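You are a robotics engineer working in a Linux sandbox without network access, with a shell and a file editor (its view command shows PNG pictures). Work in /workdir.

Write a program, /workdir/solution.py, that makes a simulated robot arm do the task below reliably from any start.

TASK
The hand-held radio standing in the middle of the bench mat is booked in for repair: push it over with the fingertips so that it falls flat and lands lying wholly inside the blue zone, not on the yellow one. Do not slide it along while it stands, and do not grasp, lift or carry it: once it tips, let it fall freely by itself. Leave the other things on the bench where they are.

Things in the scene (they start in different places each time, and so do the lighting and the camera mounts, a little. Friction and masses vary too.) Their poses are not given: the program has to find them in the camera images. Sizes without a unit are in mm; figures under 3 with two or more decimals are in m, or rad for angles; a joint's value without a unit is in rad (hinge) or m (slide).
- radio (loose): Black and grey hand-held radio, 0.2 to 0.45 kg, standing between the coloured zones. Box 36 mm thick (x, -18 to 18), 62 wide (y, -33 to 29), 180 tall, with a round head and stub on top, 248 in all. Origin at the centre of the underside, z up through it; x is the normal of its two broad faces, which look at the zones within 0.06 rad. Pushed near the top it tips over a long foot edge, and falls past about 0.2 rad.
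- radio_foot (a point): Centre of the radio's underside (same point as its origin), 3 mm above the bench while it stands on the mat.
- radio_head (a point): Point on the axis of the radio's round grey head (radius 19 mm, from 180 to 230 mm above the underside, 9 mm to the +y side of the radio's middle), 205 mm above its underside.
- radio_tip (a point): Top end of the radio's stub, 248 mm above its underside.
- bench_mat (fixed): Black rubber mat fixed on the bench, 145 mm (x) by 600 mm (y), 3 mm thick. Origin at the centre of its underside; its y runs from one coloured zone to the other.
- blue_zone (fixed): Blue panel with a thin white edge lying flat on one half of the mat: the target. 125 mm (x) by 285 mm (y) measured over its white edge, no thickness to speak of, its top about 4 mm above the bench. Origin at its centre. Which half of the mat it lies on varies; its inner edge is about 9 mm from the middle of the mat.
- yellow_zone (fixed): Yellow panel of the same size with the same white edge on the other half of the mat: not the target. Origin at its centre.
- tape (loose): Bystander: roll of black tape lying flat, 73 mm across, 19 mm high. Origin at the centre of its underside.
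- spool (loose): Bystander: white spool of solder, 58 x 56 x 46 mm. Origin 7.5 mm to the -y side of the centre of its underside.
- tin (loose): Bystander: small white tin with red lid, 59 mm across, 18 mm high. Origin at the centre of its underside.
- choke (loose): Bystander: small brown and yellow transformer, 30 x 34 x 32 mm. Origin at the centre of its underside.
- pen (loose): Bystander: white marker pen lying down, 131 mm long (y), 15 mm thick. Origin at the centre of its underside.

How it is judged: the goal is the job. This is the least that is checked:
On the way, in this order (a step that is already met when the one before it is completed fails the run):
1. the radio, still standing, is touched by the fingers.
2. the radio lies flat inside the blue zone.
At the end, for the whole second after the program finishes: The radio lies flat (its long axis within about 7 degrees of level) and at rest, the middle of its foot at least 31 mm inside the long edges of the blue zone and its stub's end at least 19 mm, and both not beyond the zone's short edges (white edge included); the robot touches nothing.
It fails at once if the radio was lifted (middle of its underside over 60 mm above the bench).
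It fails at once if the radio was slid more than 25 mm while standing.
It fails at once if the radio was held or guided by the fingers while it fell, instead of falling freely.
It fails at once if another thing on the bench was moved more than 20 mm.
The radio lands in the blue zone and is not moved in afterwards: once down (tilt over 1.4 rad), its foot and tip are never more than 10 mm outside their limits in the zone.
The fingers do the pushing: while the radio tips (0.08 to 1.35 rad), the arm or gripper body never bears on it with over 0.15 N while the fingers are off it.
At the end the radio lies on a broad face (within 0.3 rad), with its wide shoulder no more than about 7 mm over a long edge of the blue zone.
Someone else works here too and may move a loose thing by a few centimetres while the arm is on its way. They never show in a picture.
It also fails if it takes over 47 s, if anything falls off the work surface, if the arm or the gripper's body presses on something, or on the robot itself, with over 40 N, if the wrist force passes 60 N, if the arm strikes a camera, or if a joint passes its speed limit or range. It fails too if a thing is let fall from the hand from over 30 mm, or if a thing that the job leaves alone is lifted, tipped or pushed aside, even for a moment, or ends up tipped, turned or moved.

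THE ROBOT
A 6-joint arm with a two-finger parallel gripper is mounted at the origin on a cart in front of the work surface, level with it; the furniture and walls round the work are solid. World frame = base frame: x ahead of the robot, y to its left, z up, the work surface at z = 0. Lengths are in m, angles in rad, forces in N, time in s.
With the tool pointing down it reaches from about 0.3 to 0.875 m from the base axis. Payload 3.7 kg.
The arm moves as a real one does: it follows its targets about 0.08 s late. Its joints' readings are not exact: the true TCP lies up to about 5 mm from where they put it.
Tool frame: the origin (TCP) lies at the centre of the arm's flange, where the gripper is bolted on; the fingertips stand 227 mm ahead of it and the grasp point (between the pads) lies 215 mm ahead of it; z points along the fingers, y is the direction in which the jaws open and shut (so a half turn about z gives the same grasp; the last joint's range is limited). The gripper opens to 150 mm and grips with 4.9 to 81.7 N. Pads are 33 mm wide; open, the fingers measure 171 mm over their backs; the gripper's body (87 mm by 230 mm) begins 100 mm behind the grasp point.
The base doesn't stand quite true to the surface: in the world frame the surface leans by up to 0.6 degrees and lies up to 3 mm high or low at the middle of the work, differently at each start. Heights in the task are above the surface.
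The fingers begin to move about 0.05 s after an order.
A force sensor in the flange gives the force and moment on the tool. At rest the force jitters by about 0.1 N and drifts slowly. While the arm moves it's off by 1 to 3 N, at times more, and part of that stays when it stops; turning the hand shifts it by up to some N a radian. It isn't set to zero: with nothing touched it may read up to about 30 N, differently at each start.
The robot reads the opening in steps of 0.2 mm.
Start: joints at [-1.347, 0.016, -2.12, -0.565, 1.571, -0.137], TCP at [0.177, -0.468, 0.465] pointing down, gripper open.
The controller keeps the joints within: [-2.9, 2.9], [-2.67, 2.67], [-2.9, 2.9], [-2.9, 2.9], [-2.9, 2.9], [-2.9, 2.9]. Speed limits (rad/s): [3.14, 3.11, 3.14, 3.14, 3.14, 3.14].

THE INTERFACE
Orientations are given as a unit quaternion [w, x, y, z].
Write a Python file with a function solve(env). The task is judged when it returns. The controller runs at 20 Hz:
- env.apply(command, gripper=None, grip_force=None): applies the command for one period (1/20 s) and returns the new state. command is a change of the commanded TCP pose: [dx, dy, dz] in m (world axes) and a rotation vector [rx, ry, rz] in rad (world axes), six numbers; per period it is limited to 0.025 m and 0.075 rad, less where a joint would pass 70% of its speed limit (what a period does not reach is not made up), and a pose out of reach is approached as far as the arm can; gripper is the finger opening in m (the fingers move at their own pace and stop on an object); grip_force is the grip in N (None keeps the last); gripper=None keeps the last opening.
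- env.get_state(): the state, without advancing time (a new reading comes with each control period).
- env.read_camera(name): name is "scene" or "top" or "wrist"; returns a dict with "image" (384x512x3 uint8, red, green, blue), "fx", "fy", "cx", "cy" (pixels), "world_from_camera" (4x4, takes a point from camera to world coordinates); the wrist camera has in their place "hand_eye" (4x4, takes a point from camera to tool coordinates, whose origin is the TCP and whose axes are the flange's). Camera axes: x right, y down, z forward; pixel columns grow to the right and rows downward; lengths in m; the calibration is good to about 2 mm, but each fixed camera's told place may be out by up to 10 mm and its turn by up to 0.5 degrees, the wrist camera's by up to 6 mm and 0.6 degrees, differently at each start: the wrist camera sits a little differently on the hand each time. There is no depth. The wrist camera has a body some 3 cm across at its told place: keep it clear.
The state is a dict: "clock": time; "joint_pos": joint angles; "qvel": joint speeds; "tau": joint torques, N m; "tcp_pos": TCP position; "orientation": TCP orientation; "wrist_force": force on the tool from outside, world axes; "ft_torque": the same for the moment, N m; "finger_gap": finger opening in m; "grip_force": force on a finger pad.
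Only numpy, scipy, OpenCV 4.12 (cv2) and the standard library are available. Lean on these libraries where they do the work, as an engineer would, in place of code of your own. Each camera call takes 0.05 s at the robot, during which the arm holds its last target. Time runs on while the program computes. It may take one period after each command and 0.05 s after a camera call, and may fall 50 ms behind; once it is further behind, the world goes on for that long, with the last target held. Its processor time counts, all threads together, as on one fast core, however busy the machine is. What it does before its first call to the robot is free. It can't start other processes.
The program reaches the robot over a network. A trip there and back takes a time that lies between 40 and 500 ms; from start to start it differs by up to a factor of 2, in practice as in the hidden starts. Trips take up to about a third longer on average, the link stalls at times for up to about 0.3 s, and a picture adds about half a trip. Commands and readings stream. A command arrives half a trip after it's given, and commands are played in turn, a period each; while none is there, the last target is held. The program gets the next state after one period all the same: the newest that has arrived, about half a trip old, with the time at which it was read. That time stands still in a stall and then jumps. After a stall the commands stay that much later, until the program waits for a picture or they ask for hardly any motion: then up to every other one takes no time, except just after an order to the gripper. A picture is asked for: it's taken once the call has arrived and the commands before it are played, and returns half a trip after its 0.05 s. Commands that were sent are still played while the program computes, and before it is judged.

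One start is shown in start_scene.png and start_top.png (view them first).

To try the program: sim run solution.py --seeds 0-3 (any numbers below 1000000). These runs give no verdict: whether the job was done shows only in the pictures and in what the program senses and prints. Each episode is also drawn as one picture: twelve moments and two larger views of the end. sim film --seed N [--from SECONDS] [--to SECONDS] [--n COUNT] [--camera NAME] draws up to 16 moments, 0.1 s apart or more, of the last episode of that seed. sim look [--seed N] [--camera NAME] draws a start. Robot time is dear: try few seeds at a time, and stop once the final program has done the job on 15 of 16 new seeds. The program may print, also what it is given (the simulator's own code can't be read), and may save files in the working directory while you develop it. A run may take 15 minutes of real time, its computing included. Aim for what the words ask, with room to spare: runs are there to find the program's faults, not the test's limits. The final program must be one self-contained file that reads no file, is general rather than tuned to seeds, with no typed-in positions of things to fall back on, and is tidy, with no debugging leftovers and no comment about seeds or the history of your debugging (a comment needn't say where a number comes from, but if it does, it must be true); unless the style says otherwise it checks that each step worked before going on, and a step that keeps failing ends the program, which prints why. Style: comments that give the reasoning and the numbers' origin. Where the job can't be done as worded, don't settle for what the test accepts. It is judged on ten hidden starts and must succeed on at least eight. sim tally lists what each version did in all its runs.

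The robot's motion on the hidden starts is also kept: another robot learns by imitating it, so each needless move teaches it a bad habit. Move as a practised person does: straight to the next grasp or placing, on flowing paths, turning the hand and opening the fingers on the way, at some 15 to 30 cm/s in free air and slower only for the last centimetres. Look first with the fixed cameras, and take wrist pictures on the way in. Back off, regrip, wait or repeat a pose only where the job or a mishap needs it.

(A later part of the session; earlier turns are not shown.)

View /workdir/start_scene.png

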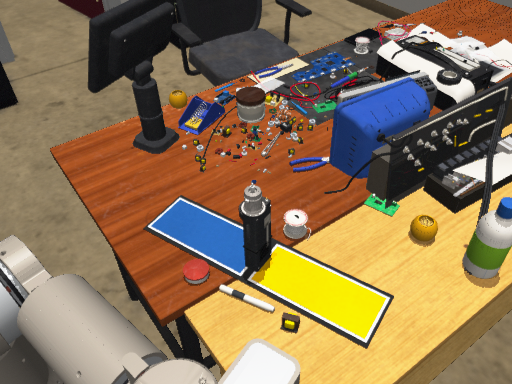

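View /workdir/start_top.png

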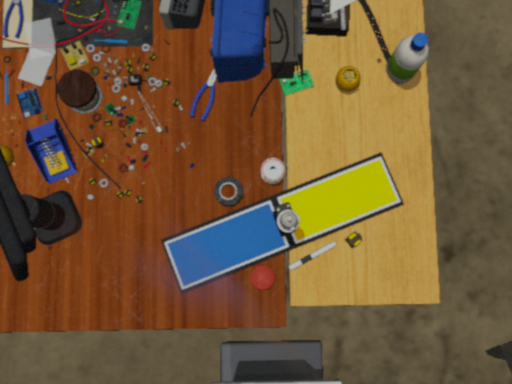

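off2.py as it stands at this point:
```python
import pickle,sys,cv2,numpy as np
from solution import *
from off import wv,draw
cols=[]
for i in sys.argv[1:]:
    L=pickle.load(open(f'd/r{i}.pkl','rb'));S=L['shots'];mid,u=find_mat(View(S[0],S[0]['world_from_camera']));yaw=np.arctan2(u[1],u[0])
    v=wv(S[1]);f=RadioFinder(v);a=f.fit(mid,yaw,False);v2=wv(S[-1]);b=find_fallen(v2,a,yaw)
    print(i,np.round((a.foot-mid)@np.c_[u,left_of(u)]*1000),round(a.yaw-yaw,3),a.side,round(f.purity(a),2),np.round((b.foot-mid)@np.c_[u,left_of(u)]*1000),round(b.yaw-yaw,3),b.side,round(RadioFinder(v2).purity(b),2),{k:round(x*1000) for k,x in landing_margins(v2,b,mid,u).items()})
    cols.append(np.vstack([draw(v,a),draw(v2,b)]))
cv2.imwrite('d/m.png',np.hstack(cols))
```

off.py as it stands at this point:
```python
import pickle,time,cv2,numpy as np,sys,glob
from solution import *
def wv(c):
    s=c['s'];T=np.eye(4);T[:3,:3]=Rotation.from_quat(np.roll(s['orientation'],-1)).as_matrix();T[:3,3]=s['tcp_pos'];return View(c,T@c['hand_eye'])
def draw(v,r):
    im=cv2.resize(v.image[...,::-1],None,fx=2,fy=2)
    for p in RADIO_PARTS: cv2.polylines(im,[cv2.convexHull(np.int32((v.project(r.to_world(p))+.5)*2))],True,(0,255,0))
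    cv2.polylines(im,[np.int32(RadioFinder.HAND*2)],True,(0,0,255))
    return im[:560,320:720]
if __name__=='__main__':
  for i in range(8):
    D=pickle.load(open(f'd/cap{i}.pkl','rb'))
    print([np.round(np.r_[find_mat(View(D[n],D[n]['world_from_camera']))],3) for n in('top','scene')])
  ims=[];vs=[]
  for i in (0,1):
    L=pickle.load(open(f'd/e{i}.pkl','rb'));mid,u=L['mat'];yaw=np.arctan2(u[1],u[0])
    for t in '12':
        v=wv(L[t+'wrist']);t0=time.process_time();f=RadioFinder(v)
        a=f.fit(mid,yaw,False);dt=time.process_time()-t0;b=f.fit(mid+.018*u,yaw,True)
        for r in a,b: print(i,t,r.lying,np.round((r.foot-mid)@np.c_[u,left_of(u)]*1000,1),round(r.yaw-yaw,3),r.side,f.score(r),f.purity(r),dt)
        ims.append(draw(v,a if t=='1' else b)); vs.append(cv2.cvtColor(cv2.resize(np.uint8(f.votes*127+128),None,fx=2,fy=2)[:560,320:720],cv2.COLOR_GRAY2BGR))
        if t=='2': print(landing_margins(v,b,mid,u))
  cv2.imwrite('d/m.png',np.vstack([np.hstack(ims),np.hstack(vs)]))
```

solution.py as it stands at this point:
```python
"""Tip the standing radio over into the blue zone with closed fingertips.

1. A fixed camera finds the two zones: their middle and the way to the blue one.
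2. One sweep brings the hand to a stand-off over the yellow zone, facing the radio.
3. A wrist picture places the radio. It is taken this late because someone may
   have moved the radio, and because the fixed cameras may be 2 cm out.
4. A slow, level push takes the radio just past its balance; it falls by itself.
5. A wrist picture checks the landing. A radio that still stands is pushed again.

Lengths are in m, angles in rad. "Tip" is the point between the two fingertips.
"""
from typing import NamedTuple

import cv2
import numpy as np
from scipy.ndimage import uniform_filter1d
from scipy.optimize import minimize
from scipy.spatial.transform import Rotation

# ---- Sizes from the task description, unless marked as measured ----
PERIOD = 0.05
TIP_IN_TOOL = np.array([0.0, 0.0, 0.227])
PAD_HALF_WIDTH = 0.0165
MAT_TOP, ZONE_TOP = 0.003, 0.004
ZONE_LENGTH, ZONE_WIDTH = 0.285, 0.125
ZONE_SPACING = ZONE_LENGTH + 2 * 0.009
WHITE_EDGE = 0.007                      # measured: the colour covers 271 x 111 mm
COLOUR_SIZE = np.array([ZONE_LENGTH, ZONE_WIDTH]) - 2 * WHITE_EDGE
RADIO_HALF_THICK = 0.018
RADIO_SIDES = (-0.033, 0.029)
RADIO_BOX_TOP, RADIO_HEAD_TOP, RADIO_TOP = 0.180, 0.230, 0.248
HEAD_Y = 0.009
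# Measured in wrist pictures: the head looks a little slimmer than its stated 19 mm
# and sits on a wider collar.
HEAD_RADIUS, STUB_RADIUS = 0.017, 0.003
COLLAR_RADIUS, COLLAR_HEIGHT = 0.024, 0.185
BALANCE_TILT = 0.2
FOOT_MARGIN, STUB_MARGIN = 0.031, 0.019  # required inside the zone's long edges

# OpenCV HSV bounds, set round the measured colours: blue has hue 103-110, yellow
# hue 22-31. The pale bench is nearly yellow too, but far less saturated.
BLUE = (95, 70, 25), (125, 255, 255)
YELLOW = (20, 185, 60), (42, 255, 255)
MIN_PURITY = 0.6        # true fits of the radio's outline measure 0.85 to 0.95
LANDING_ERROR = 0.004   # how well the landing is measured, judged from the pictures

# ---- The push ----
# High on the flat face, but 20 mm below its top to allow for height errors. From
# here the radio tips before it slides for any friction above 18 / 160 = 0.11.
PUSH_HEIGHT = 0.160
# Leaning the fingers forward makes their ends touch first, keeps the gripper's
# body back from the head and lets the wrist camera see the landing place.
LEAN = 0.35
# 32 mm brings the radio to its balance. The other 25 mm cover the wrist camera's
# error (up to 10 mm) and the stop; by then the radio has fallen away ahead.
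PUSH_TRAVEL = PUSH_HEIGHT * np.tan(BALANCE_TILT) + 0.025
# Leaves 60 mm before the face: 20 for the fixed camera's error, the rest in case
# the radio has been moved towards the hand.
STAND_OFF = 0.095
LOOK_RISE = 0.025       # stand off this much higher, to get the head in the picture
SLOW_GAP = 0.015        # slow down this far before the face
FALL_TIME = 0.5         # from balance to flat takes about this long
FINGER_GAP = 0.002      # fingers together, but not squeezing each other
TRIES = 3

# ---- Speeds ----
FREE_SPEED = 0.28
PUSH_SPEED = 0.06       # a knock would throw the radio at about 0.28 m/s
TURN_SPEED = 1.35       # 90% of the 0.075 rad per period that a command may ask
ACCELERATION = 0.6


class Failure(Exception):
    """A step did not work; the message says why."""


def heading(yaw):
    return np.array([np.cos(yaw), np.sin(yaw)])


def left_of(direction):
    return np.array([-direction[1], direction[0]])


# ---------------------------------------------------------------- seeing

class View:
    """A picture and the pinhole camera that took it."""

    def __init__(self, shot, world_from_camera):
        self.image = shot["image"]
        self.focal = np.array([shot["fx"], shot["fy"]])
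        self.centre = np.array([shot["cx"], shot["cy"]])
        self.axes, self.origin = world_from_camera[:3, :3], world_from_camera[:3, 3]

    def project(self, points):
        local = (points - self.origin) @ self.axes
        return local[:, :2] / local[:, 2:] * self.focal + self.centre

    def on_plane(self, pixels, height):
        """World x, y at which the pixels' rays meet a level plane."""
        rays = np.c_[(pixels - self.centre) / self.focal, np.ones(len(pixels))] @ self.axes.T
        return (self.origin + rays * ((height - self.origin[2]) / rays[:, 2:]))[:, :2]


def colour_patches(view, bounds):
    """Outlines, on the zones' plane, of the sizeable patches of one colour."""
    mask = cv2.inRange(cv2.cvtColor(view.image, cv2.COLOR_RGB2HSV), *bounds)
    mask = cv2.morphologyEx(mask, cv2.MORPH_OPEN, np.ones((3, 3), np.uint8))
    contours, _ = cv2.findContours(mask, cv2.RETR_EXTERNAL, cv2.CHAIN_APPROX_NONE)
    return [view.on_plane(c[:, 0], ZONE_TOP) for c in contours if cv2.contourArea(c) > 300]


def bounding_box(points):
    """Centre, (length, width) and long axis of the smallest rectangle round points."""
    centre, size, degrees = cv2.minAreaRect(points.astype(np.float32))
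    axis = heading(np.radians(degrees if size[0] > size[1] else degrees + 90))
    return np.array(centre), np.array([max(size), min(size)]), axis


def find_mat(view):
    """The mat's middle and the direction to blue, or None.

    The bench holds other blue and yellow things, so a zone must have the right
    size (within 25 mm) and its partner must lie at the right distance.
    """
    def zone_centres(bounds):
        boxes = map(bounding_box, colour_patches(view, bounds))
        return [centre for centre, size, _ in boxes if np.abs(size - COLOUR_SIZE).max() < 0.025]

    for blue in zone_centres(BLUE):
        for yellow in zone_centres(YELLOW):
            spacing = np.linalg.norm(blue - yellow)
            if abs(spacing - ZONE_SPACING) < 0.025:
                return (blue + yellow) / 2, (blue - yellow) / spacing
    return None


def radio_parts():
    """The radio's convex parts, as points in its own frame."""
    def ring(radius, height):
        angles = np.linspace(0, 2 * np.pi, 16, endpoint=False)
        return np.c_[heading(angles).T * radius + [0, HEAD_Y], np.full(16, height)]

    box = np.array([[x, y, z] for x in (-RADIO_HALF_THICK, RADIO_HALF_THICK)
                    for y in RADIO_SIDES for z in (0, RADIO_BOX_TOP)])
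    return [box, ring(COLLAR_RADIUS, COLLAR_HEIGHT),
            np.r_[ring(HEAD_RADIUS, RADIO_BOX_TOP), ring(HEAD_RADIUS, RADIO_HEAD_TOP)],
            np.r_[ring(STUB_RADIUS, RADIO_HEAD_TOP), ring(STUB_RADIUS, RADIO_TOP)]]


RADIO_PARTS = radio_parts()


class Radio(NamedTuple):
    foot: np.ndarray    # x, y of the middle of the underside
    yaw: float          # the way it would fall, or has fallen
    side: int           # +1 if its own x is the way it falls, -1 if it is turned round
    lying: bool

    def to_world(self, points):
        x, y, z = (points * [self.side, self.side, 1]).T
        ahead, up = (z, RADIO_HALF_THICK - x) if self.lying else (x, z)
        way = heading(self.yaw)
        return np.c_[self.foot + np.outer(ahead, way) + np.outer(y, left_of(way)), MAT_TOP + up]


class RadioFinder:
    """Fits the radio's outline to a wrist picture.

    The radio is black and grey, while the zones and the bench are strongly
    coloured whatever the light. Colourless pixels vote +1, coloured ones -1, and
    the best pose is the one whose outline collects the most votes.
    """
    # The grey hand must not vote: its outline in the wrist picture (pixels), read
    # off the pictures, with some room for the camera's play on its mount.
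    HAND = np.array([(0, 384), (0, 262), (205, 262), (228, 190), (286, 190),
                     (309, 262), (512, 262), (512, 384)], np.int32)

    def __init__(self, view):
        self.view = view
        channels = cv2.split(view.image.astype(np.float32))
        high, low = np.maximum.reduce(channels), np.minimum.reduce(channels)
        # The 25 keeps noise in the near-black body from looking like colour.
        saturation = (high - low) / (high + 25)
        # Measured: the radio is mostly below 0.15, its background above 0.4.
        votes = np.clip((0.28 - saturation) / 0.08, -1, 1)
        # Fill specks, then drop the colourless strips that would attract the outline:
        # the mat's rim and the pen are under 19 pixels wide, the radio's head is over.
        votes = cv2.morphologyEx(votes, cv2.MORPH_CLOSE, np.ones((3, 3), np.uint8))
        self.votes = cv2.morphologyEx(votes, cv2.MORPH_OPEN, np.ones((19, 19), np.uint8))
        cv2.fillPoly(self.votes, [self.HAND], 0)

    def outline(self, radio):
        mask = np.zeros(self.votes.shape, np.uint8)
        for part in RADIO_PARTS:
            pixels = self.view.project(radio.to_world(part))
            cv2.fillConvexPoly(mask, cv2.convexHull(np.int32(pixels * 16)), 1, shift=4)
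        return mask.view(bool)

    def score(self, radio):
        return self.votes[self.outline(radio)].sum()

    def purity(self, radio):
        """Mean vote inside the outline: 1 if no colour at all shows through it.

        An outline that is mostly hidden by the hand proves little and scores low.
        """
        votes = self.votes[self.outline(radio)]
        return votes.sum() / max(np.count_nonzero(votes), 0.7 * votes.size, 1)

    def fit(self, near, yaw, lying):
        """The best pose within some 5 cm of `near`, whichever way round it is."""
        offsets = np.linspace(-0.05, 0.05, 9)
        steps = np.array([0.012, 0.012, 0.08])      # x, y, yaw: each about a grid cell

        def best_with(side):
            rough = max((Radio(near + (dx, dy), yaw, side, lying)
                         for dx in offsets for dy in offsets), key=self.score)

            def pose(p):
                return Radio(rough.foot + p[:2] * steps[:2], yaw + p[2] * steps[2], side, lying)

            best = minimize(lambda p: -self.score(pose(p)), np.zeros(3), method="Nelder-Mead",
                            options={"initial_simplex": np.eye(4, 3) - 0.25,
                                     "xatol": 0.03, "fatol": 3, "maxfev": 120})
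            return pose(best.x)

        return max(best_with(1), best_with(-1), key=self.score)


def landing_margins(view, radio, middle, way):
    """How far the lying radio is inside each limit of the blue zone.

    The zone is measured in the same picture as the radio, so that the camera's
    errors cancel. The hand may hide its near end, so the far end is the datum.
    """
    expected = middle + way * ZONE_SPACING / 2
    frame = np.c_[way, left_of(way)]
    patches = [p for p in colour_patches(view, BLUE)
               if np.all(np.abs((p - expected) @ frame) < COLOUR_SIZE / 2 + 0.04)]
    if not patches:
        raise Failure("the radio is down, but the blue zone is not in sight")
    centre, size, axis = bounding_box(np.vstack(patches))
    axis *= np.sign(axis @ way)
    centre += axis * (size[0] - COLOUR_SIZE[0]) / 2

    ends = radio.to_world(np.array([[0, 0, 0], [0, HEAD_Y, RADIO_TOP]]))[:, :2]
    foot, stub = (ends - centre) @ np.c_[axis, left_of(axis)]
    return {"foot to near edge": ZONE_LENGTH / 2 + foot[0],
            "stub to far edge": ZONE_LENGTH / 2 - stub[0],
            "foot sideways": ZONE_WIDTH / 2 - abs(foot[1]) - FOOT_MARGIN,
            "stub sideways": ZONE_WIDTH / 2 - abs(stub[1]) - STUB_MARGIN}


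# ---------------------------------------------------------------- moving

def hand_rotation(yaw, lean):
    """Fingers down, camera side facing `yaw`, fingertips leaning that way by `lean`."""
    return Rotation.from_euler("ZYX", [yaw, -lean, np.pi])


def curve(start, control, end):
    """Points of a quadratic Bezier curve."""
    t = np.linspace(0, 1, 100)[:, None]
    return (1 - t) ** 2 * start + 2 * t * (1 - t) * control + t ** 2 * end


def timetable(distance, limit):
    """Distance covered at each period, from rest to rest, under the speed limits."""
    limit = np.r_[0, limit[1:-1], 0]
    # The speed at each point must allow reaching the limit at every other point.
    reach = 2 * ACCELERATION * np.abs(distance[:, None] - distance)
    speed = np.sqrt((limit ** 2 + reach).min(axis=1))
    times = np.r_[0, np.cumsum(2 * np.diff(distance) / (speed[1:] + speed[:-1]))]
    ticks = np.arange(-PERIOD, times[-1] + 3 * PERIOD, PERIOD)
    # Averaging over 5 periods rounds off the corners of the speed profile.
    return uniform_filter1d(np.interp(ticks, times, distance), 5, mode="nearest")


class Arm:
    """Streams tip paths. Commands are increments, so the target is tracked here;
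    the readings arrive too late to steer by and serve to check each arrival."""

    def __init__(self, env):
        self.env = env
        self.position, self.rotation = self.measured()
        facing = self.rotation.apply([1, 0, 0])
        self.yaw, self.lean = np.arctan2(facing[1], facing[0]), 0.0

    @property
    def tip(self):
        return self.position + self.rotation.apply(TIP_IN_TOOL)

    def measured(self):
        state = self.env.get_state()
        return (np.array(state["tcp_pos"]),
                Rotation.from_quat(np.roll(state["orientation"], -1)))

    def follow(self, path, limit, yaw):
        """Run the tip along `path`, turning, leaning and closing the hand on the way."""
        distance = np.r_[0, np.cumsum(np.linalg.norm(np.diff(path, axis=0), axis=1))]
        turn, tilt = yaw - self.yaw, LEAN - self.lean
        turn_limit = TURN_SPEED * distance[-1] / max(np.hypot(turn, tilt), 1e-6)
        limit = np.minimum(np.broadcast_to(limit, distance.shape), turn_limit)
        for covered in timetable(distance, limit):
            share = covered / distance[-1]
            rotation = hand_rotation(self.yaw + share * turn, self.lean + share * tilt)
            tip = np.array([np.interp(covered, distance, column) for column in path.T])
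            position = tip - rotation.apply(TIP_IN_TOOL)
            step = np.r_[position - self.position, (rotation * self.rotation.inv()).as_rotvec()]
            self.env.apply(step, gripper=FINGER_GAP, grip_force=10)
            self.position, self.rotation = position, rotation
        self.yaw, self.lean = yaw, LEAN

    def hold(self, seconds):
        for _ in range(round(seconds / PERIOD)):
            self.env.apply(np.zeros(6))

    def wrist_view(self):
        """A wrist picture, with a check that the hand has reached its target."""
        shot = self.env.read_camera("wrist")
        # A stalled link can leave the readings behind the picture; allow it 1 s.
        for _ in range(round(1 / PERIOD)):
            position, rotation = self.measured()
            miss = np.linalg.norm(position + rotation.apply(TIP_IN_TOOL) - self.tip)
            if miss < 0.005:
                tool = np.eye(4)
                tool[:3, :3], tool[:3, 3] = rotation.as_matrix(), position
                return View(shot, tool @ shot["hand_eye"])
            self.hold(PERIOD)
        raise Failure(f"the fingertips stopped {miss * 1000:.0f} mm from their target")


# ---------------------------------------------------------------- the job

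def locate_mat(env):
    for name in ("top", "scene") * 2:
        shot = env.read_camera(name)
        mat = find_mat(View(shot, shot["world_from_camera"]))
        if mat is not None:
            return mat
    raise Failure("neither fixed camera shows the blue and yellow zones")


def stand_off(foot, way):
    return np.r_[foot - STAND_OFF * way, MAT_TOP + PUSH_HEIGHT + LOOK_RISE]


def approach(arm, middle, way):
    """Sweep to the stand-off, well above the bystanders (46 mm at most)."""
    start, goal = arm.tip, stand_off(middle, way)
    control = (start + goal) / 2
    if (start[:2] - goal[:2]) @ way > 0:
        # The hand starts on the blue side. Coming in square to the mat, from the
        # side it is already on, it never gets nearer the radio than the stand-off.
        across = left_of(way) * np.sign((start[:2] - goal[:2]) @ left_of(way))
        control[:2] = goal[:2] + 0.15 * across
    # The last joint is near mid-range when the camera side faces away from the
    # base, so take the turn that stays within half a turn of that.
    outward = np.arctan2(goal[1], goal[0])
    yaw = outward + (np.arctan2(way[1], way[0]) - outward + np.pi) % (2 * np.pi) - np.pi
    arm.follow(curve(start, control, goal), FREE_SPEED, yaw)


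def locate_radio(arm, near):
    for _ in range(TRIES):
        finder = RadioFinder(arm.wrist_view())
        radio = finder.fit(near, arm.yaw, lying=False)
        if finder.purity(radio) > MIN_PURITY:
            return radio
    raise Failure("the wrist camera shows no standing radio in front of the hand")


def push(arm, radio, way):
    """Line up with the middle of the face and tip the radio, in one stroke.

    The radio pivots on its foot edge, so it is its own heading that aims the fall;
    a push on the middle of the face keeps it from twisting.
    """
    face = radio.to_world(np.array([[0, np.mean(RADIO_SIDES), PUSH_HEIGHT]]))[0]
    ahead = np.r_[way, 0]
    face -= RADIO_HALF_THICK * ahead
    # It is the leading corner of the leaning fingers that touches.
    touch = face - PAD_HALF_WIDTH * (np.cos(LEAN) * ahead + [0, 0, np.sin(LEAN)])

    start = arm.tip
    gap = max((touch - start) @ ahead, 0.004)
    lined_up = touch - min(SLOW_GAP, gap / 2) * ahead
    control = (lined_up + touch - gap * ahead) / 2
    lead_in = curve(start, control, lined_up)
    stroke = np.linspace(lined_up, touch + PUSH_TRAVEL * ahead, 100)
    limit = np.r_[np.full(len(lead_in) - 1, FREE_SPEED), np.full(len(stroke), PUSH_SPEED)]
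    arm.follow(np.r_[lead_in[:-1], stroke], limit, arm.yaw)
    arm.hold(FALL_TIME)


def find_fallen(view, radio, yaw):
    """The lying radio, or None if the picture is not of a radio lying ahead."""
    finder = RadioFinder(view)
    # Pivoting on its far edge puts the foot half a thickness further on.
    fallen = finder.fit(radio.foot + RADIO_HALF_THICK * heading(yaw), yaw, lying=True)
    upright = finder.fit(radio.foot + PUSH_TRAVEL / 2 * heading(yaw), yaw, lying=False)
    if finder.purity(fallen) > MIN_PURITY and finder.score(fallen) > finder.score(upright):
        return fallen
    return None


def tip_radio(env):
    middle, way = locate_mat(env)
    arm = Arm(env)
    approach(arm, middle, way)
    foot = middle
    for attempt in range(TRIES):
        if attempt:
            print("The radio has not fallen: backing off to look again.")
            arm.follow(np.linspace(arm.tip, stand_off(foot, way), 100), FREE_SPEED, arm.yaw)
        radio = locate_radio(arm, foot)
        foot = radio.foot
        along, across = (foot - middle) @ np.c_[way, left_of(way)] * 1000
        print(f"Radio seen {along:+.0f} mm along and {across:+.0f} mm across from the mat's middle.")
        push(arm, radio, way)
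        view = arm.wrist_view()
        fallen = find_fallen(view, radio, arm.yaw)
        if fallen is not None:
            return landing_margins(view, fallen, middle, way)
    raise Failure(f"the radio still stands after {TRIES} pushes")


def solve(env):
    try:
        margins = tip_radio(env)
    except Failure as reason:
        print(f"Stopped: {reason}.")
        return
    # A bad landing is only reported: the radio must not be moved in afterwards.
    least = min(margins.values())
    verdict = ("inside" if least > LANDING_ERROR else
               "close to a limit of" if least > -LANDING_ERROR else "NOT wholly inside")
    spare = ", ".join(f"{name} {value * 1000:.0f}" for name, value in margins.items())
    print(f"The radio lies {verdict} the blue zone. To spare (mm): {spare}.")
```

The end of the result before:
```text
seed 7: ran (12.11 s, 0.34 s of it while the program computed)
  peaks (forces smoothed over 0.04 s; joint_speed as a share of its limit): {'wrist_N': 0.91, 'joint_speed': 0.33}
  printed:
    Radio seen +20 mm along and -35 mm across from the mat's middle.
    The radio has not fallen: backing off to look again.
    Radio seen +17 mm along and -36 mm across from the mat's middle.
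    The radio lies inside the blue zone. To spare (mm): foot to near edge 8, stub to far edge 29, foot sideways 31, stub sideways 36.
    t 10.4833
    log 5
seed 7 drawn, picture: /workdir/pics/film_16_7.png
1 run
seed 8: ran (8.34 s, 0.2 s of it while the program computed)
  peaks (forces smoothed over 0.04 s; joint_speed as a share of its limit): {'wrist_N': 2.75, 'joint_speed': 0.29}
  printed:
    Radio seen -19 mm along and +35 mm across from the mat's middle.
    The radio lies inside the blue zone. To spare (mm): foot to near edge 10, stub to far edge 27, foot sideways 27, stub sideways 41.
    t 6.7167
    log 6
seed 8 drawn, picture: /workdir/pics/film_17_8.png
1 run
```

```bash
cd /workdir; python3 off2.py 5 6; sim film --seed 8 --from 3.9 --to 5.9 --n 16 --camera wrist; python3 - <<'E'
import pickle,numpy as np
from solution import *
np.set_printoptions(precision=3,suppress=True,linewidth=150)
L=pickle.load(open('d/r6.pkl','rb'))
for c,s in L['st'][-55:]:
    R=Rotation.from_quat(np.roll(s['orientation'],-1));print(s['clock'],round(np.linalg.norm(c[:3])*20,3),s['tcp_pos']+R.apply(TIP_IN_TOOL),s['wrist_force'])
E
```

View /workdir/d/m.png

```text
5 [-0. -5.] 0.036 -1 0.91 [11. -7.] 0.074 -1 0.89 {'foot to near edge': 9, 'stub to far edge': 28, 'foot sideways': 31, 'stub sideways': 36}
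6 [6. 5.] -0.03 1 0.88 [23.  8.] -0.048 1 0.91 {'foot to near edge': 9, 'stub to far edge': 28, 'foot sideways': 26, 'stub sideways': 41}
picture: /workdir/pics/part_1_8.png
3.05 0.067 [ 0.553 -0.031  0.195] [3.214 3.112 4.221]
3.1 0.04 [ 0.562 -0.021  0.194] [4.598 3.522 4.828]
3.1417 0.025 [ 0.569 -0.013  0.193] [4.203 5.759 4.286]
3.2 0.013 [ 0.578 -0.003  0.192] [5.287 6.128 4.182]
3.25 0.002 [0.584 0.005 0.192] [5.096 5.165 3.364]
3.8667 0.003 [0.603 0.027 0.189] [4.562 5.153 4.082]
3.9167 0.012 [0.603 0.027 0.189] [4.33  5.796 3.751]
3.9667 0.027 [0.603 0.027 0.189] [4.345 5.418 3.929]
4.0167 0.048 [0.603 0.028 0.189] [4.621 5.421 4.086]
4.0583 0.075 [0.603 0.028 0.189] [4.053 5.338 3.628]
4.1167 0.105 [0.603 0.028 0.189] [4.478 4.935 4.01 ]
4.1667 0.131 [0.603 0.028 0.188] [4.572 4.981 4.206]
4.2167 0.146 [0.601 0.028 0.186] [4.267 5.881 4.347]
4.2667 0.148 [0.599 0.029 0.183] [5.236 5.421 4.265]
4.3167 0.139 [0.595 0.029 0.18 ] [5.29  5.107 4.868]
4.3583 0.118 [0.591 0.03  0.177] [4.529 5.284 4.492]
4.4167 0.095 [0.585 0.031 0.172] [4.73  5.567 4.762]
4.4667 0.077 [0.579 0.033 0.167] [3.836 4.082 4.244]
4.5083 0.066 [0.574 0.034 0.164] [4.261 4.319 4.45 ]
4.5583 0.061 [0.569 0.036 0.16 ] [3.711 5.805 4.119]
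4.6167 0.06 [0.564 0.04  0.157] [3.742 5.232 3.852]
4.6667 0.06 [0.562 0.043 0.156] [3.791 5.827 4.277]
4.7167 0.06 [0.561 0.047 0.157] [3.885 5.479 3.715]
4.7583 0.06 [0.561 0.049 0.157] [4.153 5.801 3.658]
4.8167 0.06 [0.561 0.053 0.158] [4.74  6.005 4.138]
4.8667 0.06 [0.56  0.055 0.158] [4.442 5.279 4.627]
4.9083 0.06 [0.559 0.058 0.158] [4.773 4.711 4.754]
4.9583 0.06 [0.558 0.06  0.158] [3.528 5.932 4.836]
5.0167 0.06 [0.557 0.063 0.158] [4.262 4.237 4.957]
5.0667 0.06 [0.556 0.066 0.158] [4.214 4.88  4.802]
5.1167 0.06 [0.555 0.069 0.158] [4.289 4.98  4.421]
5.1667 0.06 [0.554 0.072 0.158] [4.671 4.816 4.503]
5.2167 0.06 [0.553 0.075 0.158] [4.735 5.082 4.736]
5.2667 0.06 [0.552 0.078 0.158] [4.177 5.126 4.321]
5.3167 0.06 [0.551 0.081 0.158] [4.104 4.44  4.141]
5.3667 0.06 [0.55  0.084 0.158] [3.702 4.891 3.738]
5.4083 0.06 [0.549 0.086 0.158] [4.23  4.751 4.654]
5.4667 0.06 [0.548 0.089 0.158] [4.552 5.568 4.219]
5.5167 0.059 [0.547 0.092 0.158] [4.395 5.111 3.828]
5.5667 0.053 [0.546 0.095 0.158] [4.317 6.007 3.879]
5.6167 0.043 [0.545 0.098 0.158] [4.033 4.965 3.855]
5.6667 0.031 [0.544 0.101 0.158] [3.745 4.528 3.725]
5.7167 0.019 [0.543 0.103 0.158] [4.034 4.949 3.582]
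5.7583 0.008 [0.543 0.106 0.158] [4.046 4.851 4.118]
5.8167 0.002 [0.542 0.108 0.158] [4.338 5.291 4.077]
5.8667 0.0 [0.541 0.11  0.158] [3.819 5.136 4.484]
5.9083 0.0 [0.541 0.111 0.158] [3.875 5.277 4.498]
5.9667 0.0 [0.54  0.112 0.158] [4.191 4.842 4.683]
6.0083 0.0 [0.54  0.112 0.158] [4.135 4.756 4.933]
6.0583 0.0 [0.54  0.112 0.158] [4.195 4.631 4.576]
6.1083 0.0 [0.54  0.112 0.158] [4.024 4.372 4.845]
6.1667 0.0 [0.54  0.112 0.158] [4.352 4.63  4.666]
6.2167 0.0 [0.54  0.112 0.158] [3.959 4.574 4.739]
6.2583 0.0 [0.54  0.112 0.158] [4.127 4.657 4.828]
6.3167 0.0 [0.54  0.112 0.158] [4.19  4.593 4.64 ]
```

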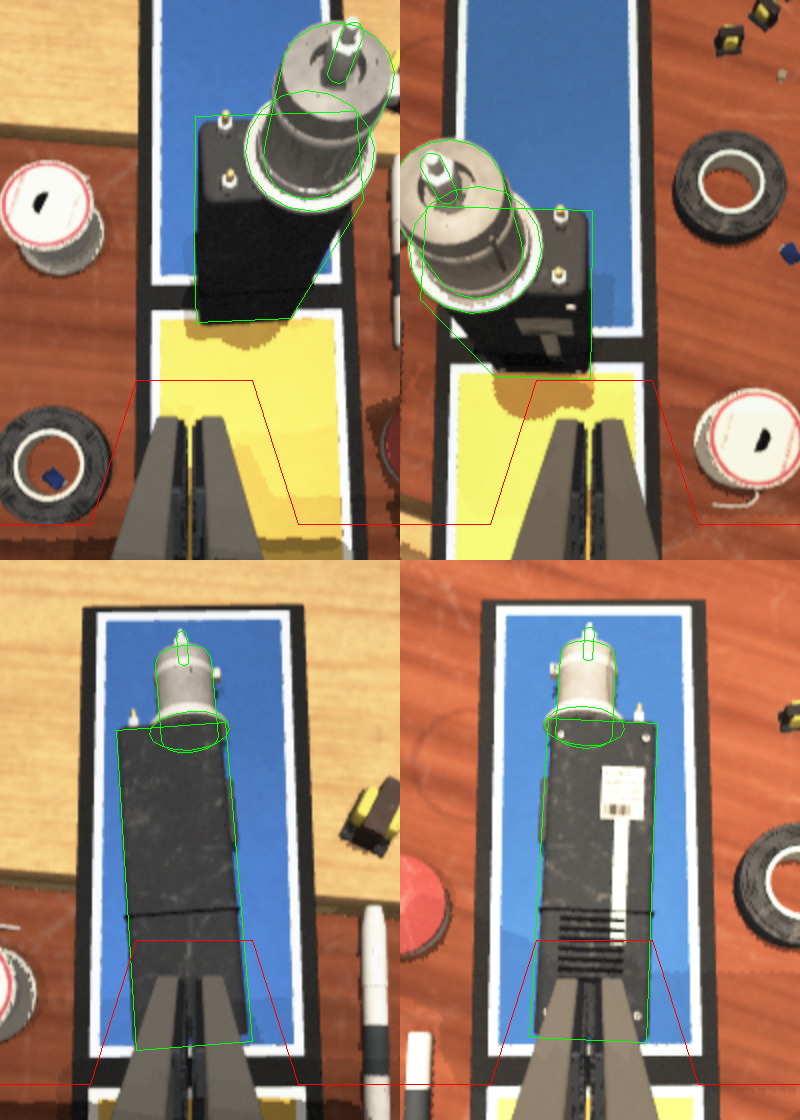

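View /workdir/pics/part_1_8.png

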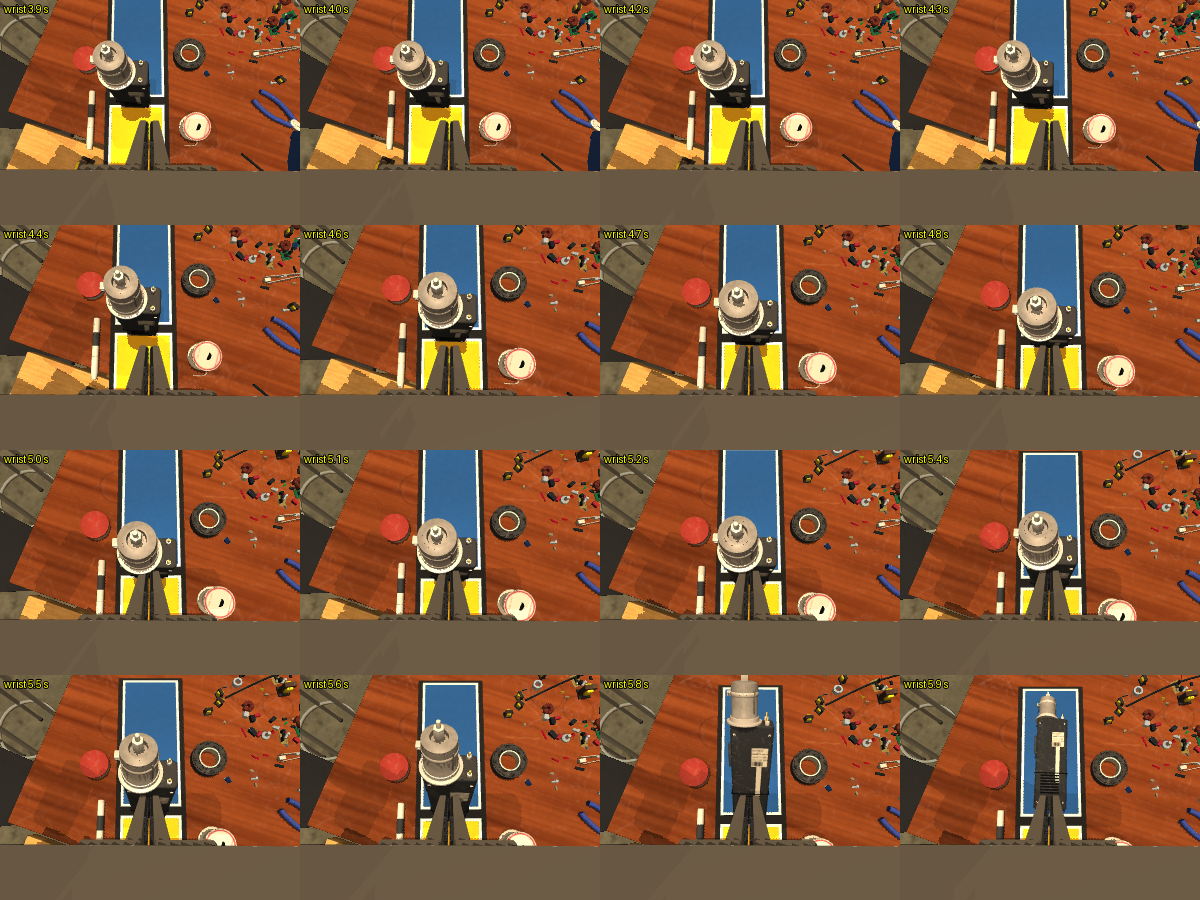

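```bash
cd /workdir; python3 - <<'E'
import pickle,numpy as np
np.set_printoptions(precision=2,suppress=True,linewidth=170)
for i in (4,6,1):
    L=pickle.load(open(f'd/r{i}.pkl','rb'));F=np.array([s['wrist_force'] for c,s in L['st']]);Q=np.array([s['joint_pos'] for c,s in L['st']])
    print(i,np.linalg.norm(np.diff(F,axis=0),axis=1)); print(Q.min(0),Q.max(0), max(np.linalg.norm(c[3:]) for c,s in L['st']),max(np.linalg.norm(c[:3]) for c,s in L['st']))
E
sim film --seed 8 --from 0.5 --to 3.6 --n 12; awk 'length>100' solution.py; sim run solution.py --seeds 100-107
```

```text
4 [0.42 0.24 0.28 0.27 0.63 0.54 0.58 0.48 0.47 1.86 1.72 1.69 1.5  0.57 0.84 1.54 1.43 0.73 1.2  1.05 1.   1.64 1.56 0.32 1.07 0.89 2.14 1.49 1.07 0.71 0.95 0.66 0.64
 0.9  0.53 1.3  1.14 1.91 0.8  0.94 0.81 1.25 1.14 0.59 2.36 0.6  0.92 1.14 1.42 2.06 0.67 1.6  0.93 1.   1.18 0.6  0.47 0.32 0.19 0.17 0.27 0.39 0.76 0.45 1.1  1.15
 1.   1.4  0.91 0.38 0.48 1.31 0.78 0.85 0.4  0.71 1.1  1.14 1.44 1.17 0.92 0.24 0.34 0.72 0.8  0.81 0.61 0.32 0.19 0.81 0.69 0.99 0.16 0.36 0.36 0.35 0.4  0.45 0.32
 0.57 0.36 0.07 0.21 0.29 0.28 0.4  0.2  0.23 0.22]
[-1.35 -0.04 -2.35 -0.86  1.57 -2.22] [-0.27  0.4  -1.8  -0.41  1.89 -0.14] 0.06749982366844925 0.014314807831665992
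6 [0.22 0.29 0.32 0.42 0.82 0.35 0.57 1.21 0.69 0.41 0.75 1.36 1.06 0.84 2.2  1.55 1.43 2.17 0.96 1.91 2.25 1.26 1.68 1.64 1.16 1.19 1.46 0.98 1.8  0.24 1.52 1.4  1.11
 0.58 0.4  1.74 1.61 1.49 1.23 0.91 0.   0.   0.   2.16 1.13 2.13 2.3  1.71 2.37 2.16 2.75 1.16 1.9  0.79 1.31 1.45 1.57 2.34 1.15 1.28 0.89 0.76 0.42 0.32 0.73 0.7
 0.22 0.96 1.08 0.68 0.87 0.44 1.81 0.53 1.62 0.63 0.73 0.67 0.42 0.79 0.93 0.67 1.75 1.85 0.66 0.4  0.42 0.36 0.7  0.71 0.73 1.07 0.98 0.62 0.9  1.08 0.54 0.53 0.54
 0.53 0.68 0.15 0.57 0.27 0.38 0.41 0.45 0.4  0.21 0.21]
[-1.35 -0.14 -2.41 -0.81  1.57 -2.13] [-0.08  0.37 -1.77 -0.38  1.89 -0.14] 0.06680854527826227 0.015867557182600453
1 [0.13 0.21 0.41 0.55 0.39 0.83 0.63 1.   0.2  1.44 0.38 1.82 1.2  1.69 1.32 1.83 0.32 1.46 1.07 1.13 0.75 1.57 1.02 1.02 1.26 1.29 0.24 1.79 0.77 1.46 0.61 1.4  1.45
 1.4  1.17 0.52 1.12 1.26 1.41 1.13 0.18 1.4  0.54 0.19 1.   1.66 1.16 1.67 0.66 0.27 1.05 0.55 2.03 1.23 0.97 1.03 1.13 0.99 0.59 1.37 1.14 1.18 0.45 1.68 0.67 1.37
 0.53 0.5  0.32 0.34 0.62 0.64 0.51 0.81 0.77 1.01 0.66 0.95 1.08 0.51 0.41 0.23 1.08 0.63 0.47 0.56 0.42 0.58 2.49 2.48 0.99 0.85 0.9  0.28 0.65 0.59 1.06 0.47 0.78
 0.61 0.6  0.79 1.68 0.81 0.38 0.71 0.52 0.38 0.6  0.72 0.32 0.11 0.13 0.27 0.26 0.15 0.24 0.12 0.21]
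[-1.35 -0.46 -2.65 -1.01  1.22 -0.14] [ 0.38  0.38 -2.11 -0.56  1.57  1.56] 0.006564688001860417 0.015140926289300877
picture: /workdir/pics/part_2_8.png
        print(f"Radio seen {along:+.0f} mm along and {across:+.0f} mm across from the mat's middle.")
seed 100: ran (7.77 s, 0.2 s of it while the program computed)
  peaks (forces smoothed over 0.04 s; joint_speed as a share of its limit): {'wrist_N': 0.85, 'joint_speed': 0.3}
  printed:
    Radio seen +14 mm along and -6 mm across from the mat's middle.
    The radio lies inside the blue zone. To spare (mm): foot to near edge 6, stub to far edge 31, foot sideways 31, stub sideways 25.
seed 101: ran (7.76 s, 0.19 s of it while the program computed)
  peaks (forces smoothed over 0.04 s; joint_speed as a share of its limit): {'wrist_N': 1.51, 'joint_speed': 0.29}
  printed:
    Radio seen -16 mm along and -10 mm across from the mat's middle.
    The radio lies close to a limit of the blue zone. To spare (mm): foot to near edge 2, stub to far edge 35, foot sideways 23, stub sideways 27.
seed 102: ran (7.94 s, 0.2 s of it while the program computed)
  peaks (forces smoothed over 0.04 s; joint_speed as a share of its limit): {'wrist_N': 1.68, 'joint_speed': 0.34}
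  printed:
    Radio seen +2 mm along and -13 mm across from the mat's middle.
    The radio lies close to a limit of the blue zone. To spare (mm): foot to near edge 3, stub to far edge 33, foot sideways 31, stub sideways 35.
seed 103: ran (7.87 s, 0.18 s of it while the program computed)
  peaks (forces smoothed over 0.04 s; joint_speed as a share of its limit): {'wrist_N': 0.92, 'joint_speed': 0.31}
  printed:
    Radio seen -20 mm along and -2 mm across from the mat's middle.
    The radio lies inside the blue zone. To spare (mm): foot to near edge 5, stub to far edge 31, foot sideways 26, stub sideways 34.
seed 104: ran (7.65 s, 0.16 s of it while the program computed)
  peaks (forces smoothed over 0.04 s; joint_speed as a share of its limit): {'wrist_N': 0.93, 'joint_speed': 0.3}
  printed:
    Radio seen -8 mm along and -14 mm across from the mat's middle.
    The radio lies inside the blue zone. To spare (mm): foot to near edge 4, stub to far edge 32, foot sideways 26, stub sideways 41.
seed 105: ran (8.36 s, 0.16 s of it while the program computed)
  peaks (forces smoothed over 0.04 s; joint_speed as a share of its limit): {'wrist_N': 0.86, 'joint_speed': 0.33}
  printed:
    Radio seen +14 mm along and -22 mm across from the mat's middle.
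    The radio lies inside the blue zone. To spare (mm): foot to near edge 6, stub to far edge 30, foot sideways 28, stub sideways 34.
seed 106: ran (7.63 s, 0.18 s of it while the program computed)
  peaks (forces smoothed over 0.04 s; joint_speed as a share of its limit): {'wrist_N': 2.32, 'joint_speed': 0.33}
  printed:
    Radio seen +8 mm along and +7 mm across from the mat's middle.
    The radio lies close to a limit of the blue zone. To spare (mm): foot to near edge 3, stub to far edge 34, foot sideways 26, stub sideways 25.
seed 107: ran (7.83 s, 0.17 s of it while the program computed)
  peaks (forces smoothed over 0.04 s; joint_speed as a share of its limit): {'wrist_N': 0.88, 'joint_speed': 0.3}
  printed:
    Radio seen -15 mm along and -5 mm across from the mat's middle.
    The radio lies inside the blue zone. To spare (mm): foot to near edge 4, stub to far edge 33, foot sideways 24, stub sideways 25.
seed 100 drawn, picture: /workdir/pics/film_25_100.png
seed 101 drawn, picture: /workdir/pics/film_25_101.png
seed 102 drawn, picture: /workdir/pics/film_25_102.png
seed 103 drawn, picture: /workdir/pics/film_25_103.png
seed 104 drawn, picture: /workdir/pics/film_25_104.png
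seed 105 drawn, picture: /workdir/pics/film_25_105.png
seed 106 drawn, picture: /workdir/pics/film_25_106.png
seed 107 drawn, picture: /workdir/pics/film_25_107.png
8 run
```

```bash
cd /workdir; cat > ends.py <<'E'
import sys,glob,cv2,numpy as np
o=[];z=[]
for s in sys.argv[1:]:
    f=sorted(glob.glob(f'pics/film_*_{s}.png'),key=lambda p:int(p.split('_')[1]))[-1];im=cv2.imread(f)[675:,:600]
    a=im[0:330,200:400].copy();cv2.putText(a,s,(2,20),0,.6,(0,255,0),2);o.append(a)
    z.append(cv2.resize(np.uint8(255*(im[235:315,235:375]/255)**.55),(400,229),interpolation=cv2.INTER_CUBIC))
cv2.imwrite('d/m.png',np.vstack([np.hstack(o),np.hstack(z[:4]),np.hstack(z[4:])]))
E
python3 ends.py 100 101 102 103 104 105 106 107; sim film --seed 1 --from 1.2 --to 3.4 --n 8 --camera top; sim tally
```

View /workdir/d/m.png

View /workdir/pics/part_3_1.png

```text
picture: /workdir/pics/part_3_1.png
version 1, cap.py: 8 runs, on seeds 0-7; peak wrist force 0 N, highest fall 0 mm, largest shift of a thing to be left alone 0 mm
version 2, exp1.py: 2 runs, on seeds 0,5; peak wrist force 1 N, highest fall 0 mm, largest shift of a thing to be left alone 0 mm
version 3, dev.py: 5 runs, on seeds 1-4,6; peak wrist force 1 N, highest fall 0 mm, largest shift of a thing to be left alone 0 mm
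version 4, dev.py: 1 runs, on seeds 7; peak wrist force 1 N, highest fall 0 mm, largest shift of a thing to be left alone 0 mm
version 5, dev.py: 1 runs, on seeds 8; peak wrist force 3 N, highest fall 0 mm, largest shift of a thing to be left alone 0 mm
version 6, solution.py as it stands: 8 runs, on seeds 100-107; peak wrist force 2 N, highest fall 0 mm, largest shift of a thing to be left alone 0 mm
```

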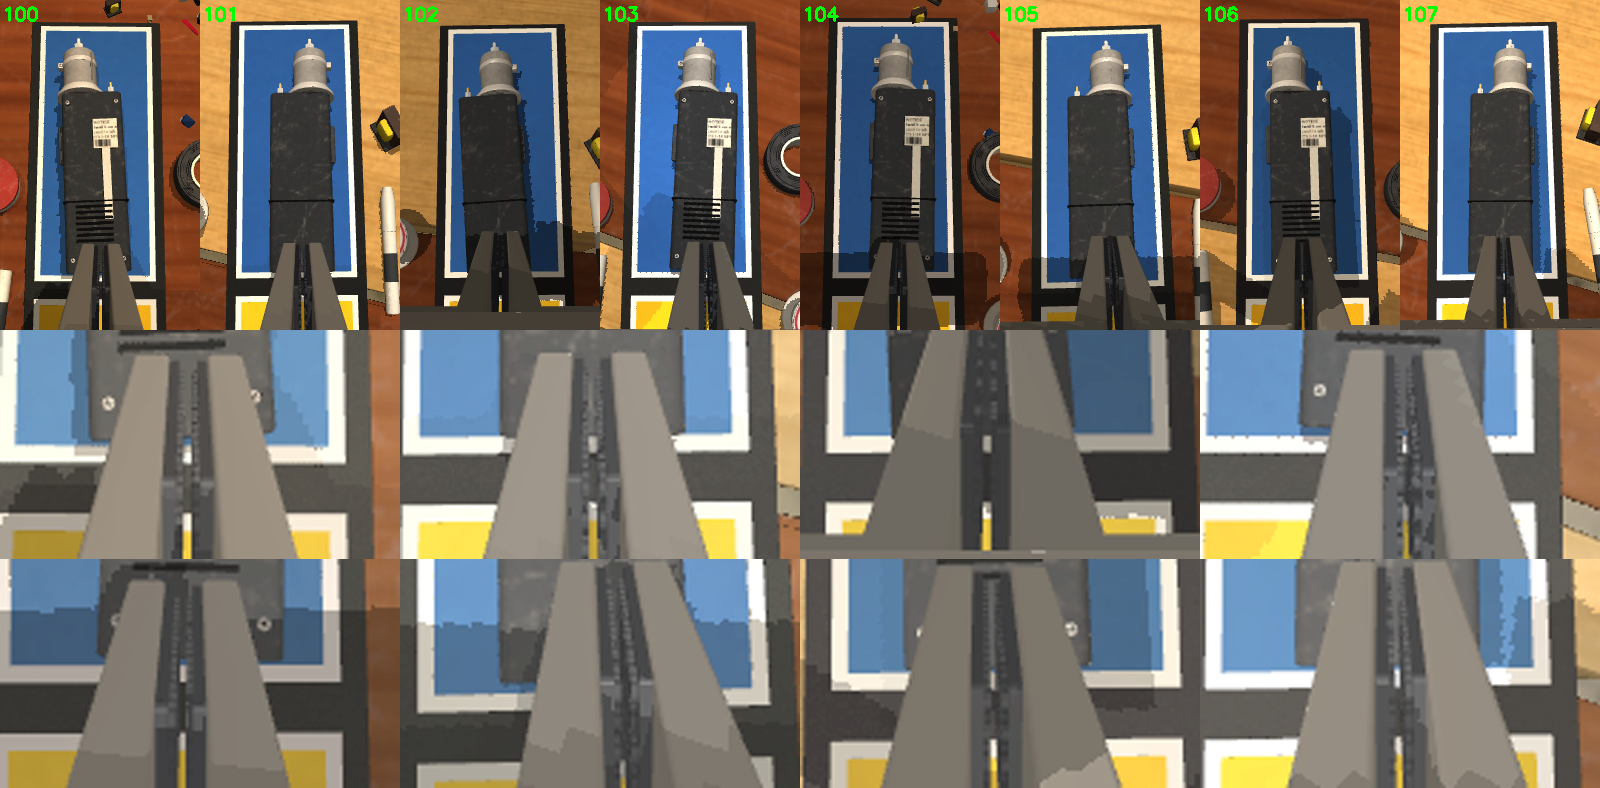

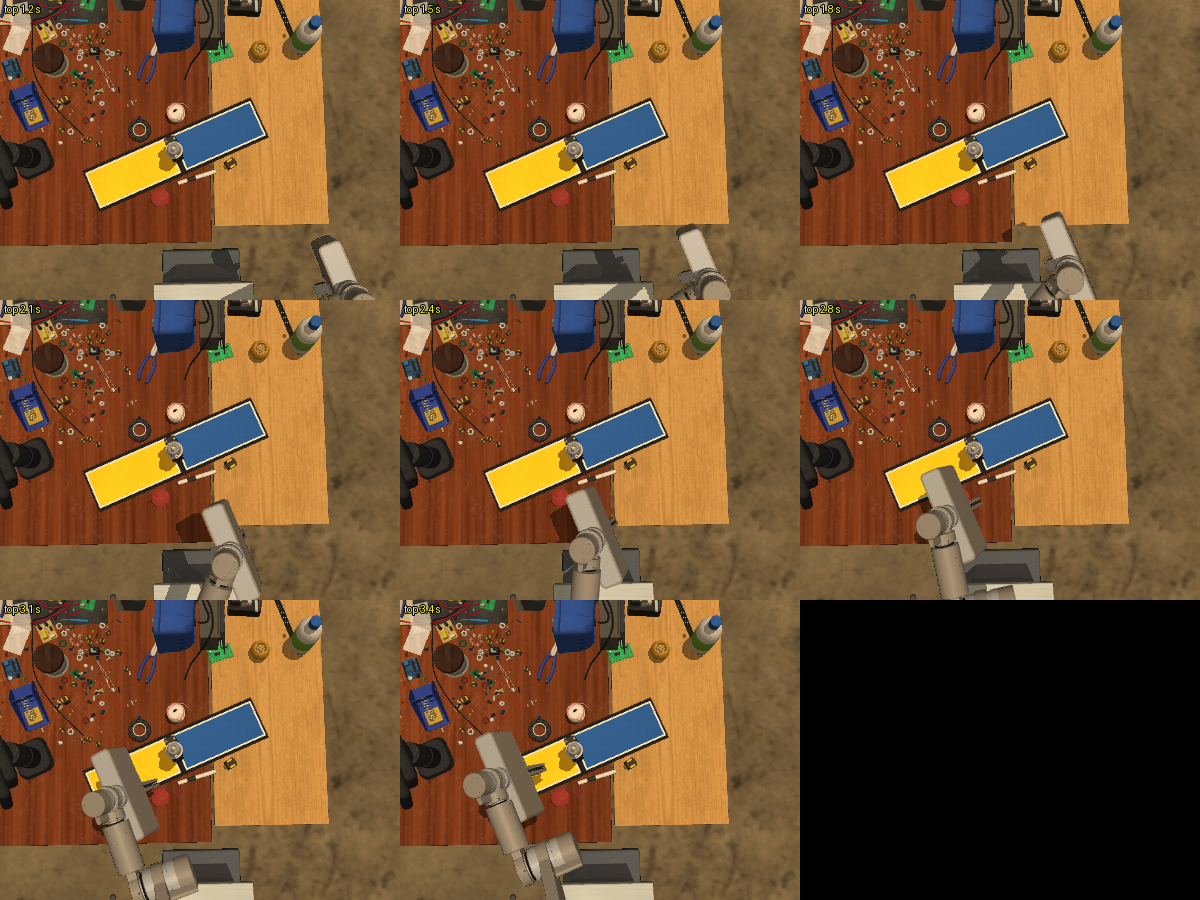

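```bash
cd /workdir; python3 - <<'E'
s=open('solution.py').read()
def R(a,b):
    global s
    assert a in s,a
    s=s.replace(a,b)
R('''RADIO_HEAD_TOP)],
            np.r_[ring(STUB_RADIUS, RADIO_HEAD_TOP), ring(STUB_RADIUS, RADIO_TOP)]]''','RADIO_HEAD_TOP)]]')
R("HEAD_RADIUS, STUB_RADIUS = 0.017, 0.003","HEAD_RADIUS = 0.017")
R('''"""The radio's convex parts, as points in its own frame."""''','''"""Box, collar and head as points in the radio's frame; the stub is too thin to use."""''')
R('''{along:+.0f} mm along and {across:+.0f} mm across from the mat's middle.''','''{along:+.0f} mm along, {across:+.0f} mm across from the mat's middle.''')
open('solution.py','w').write(s)
E
python3 off2.py 0 1 2 3 4 5 6; python3 off.py | grep "{"; python3 - <<'E'
from solution import *
for L in (.08,.11,.15):
  o=[]
  for x in (.52,.6):
    for y in (-.08,.11):
      for th in (-.1,.2,.48):
        m=np.array([x,y]);w=heading(-np.pi/2+th);g=stand_off(m,w);s=np.array([.177,-.468,.238]);c=(s+g)/2;c[:2]=g[:2]-L*left_of(w)
        P=curve(s,c,g)[:,:2];q=(P-m)@np.c_[w,left_of(w)]
        d=np.linalg.norm(np.maximum(np.abs(q)-[.024+.0165,.033+.015],0),axis=1)
        o.append((d.min(),np.linalg.norm(P,axis=1).min()))
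  print(L,np.min(o,0))
E
```

```text
0 [-17.   1.] 0.004 -1 0.93 [-4.  0.] 0.006 -1 0.89 {'foot to near edge': 4, 'stub to far edge': 33, 'foot sideways': 31, 'stub sideways': 34}
1 [ 9. 12.] 0.0 -1 0.79 [24.  7.] -0.016 -1 0.92 {'foot to near edge': 9, 'stub to far edge': 29, 'foot sideways': 28, 'stub sideways': 31}
2 [-4. -8.] -0.071 -1 0.87 [  8. -10.] 0.078 -1 0.86 {'foot to near edge': 9, 'stub to far edge': 28, 'foot sideways': 29, 'stub sideways': 31}
3 [-2. 14.] 0.0 -1 0.84 [13. 10.] 0.093 -1 0.89 {'foot to near edge': 2, 'stub to far edge': 35, 'foot sideways': 27, 'stub sideways': 30}
4 [11. -9.] -0.107 1 0.93 [ 29. -10.] -0.062 1 0.95 {'foot to near edge': 7, 'stub to far edge': 30, 'foot sideways': 21, 'stub sideways': 26}
5 [-0. -5.] 0.032 -1 0.91 [11. -7.] 0.074 -1 0.9 {'foot to near edge': 8, 'stub to far edge': 29, 'foot sideways': 31, 'stub sideways': 36}
6 [6. 5.] -0.03 1 0.88 [23.  8.] -0.05 1 0.92 {'foot to near edge': 9, 'stub to far edge': 28, 'foot sideways': 26, 'stub sideways': 41}
{'foot to near edge': np.float64(0.005403293895396288), 'stub to far edge': np.float64(0.031473205097809154), 'foot sideways': np.float64(0.02579049296787915), 'stub sideways': np.float64(0.042232142225892694)}
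{'foot to near edge': np.float64(0.008635705525580628), 'stub to far edge': np.float64(0.028251381151916832), 'foot sideways': np.float64(0.022609081401285702), 'stub sideways': np.float64(0.03960730534788609)}
0.08 [0.00526934 0.33255697]
0.11 [0.01505484 0.32393694]
0.15 [0.02654776 0.31122351]
```

```bash
cd /workdir; python3 - <<'E'
from solution import *
for L,B in ((.15,0),(.15,.03),(.15,.05),(.13,.06),(.15,.07),(.12,.08),(.18,.04)):
  o=[]
  for x in (.52,.6):
    for y in (-.08,.11):
      for th in (-.1,.2,.48):
        m=np.array([x,y]);w=heading(-np.pi/2+th);g=stand_off(m,w);s=np.array([.177,-.468,.238]);c=(s+g)/2;c[:2]=g[:2]-L*left_of(w)-B*w
        P=curve(s,c,g)[:,:2];q=(P-m)@np.c_[w,left_of(w)]
        d=np.linalg.norm(np.maximum(np.abs(q)-[.024+.0165,.033+.015],0),axis=1)
        o.append((d.min(),np.linalg.norm(P,axis=1).min(),-np.linalg.norm(np.diff(P,axis=0),axis=1).sum()/np.linalg.norm(P[0]-P[-1])))
  print(L,B,np.min(o,0).round(3))
E
```

```text
0.15 0 [ 0.027  0.311 -1.042]
0.15 0.03 [ 0.034  0.302 -1.056]
0.15 0.05 [ 0.039  0.295 -1.067]
0.13 0.06 [ 0.035  0.298 -1.064]
0.15 0.07 [ 0.044  0.289 -1.079]
0.12 0.08 [ 0.037  0.295 -1.072]
0.18 0.04 [ 0.044  0.289 -1.076]
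```

```bash
cd /workdir; python3 - <<'E'
from solution import *
from scipy.interpolate import BPoly
for A,L,B in ((.5,.12,.03),(.5,.15,.03),(.5,.15,.05),(.5,.18,.03),(.6,.15,.05),(.4,.15,.04),(.6,.18,.05),(.5,.12,.06)):
  o=[]
  for x in (.52,.6):
    for y in (-.08,.11):
      for th in (-.1,.2,.48):
        m=np.array([x,y]);w=heading(-np.pi/2+th);g=stand_off(m,w)[:2];s=np.array([.177,-.468]);c=g-L*left_of(w)-B*w
        P=BPoly(np.array([s,s+A*(m-s),c,g])[:,None],[0,1])(np.linspace(0,1,100));q=(P-m)@np.c_[w,left_of(w)]
        d=np.linalg.norm(np.maximum(np.abs(q)-[.024+.0165,.033+.015],0),axis=1)
        o.append((d.min(),np.linalg.norm(P,axis=1).min(),-np.linalg.norm(np.diff(P,axis=0),axis=1).sum()/np.linalg.norm(P[0]-P[-1])))
  print(A,L,B,np.min(o,0).round(3))
E
```

```text
0.5 0.12 0.03 [ 0.024  0.342 -1.039]
0.5 0.15 0.03 [ 0.034  0.335 -1.05 ]
0.5 0.15 0.05 [ 0.038  0.331 -1.061]
0.5 0.18 0.03 [ 0.042  0.328 -1.063]
0.6 0.15 0.05 [ 0.039  0.339 -1.063]
0.4 0.15 0.04 [ 0.035  0.326 -1.054]
0.6 0.18 0.05 [ 0.049  0.332 -1.076]
0.5 0.12 0.06 [ 0.03   0.336 -1.055]
```

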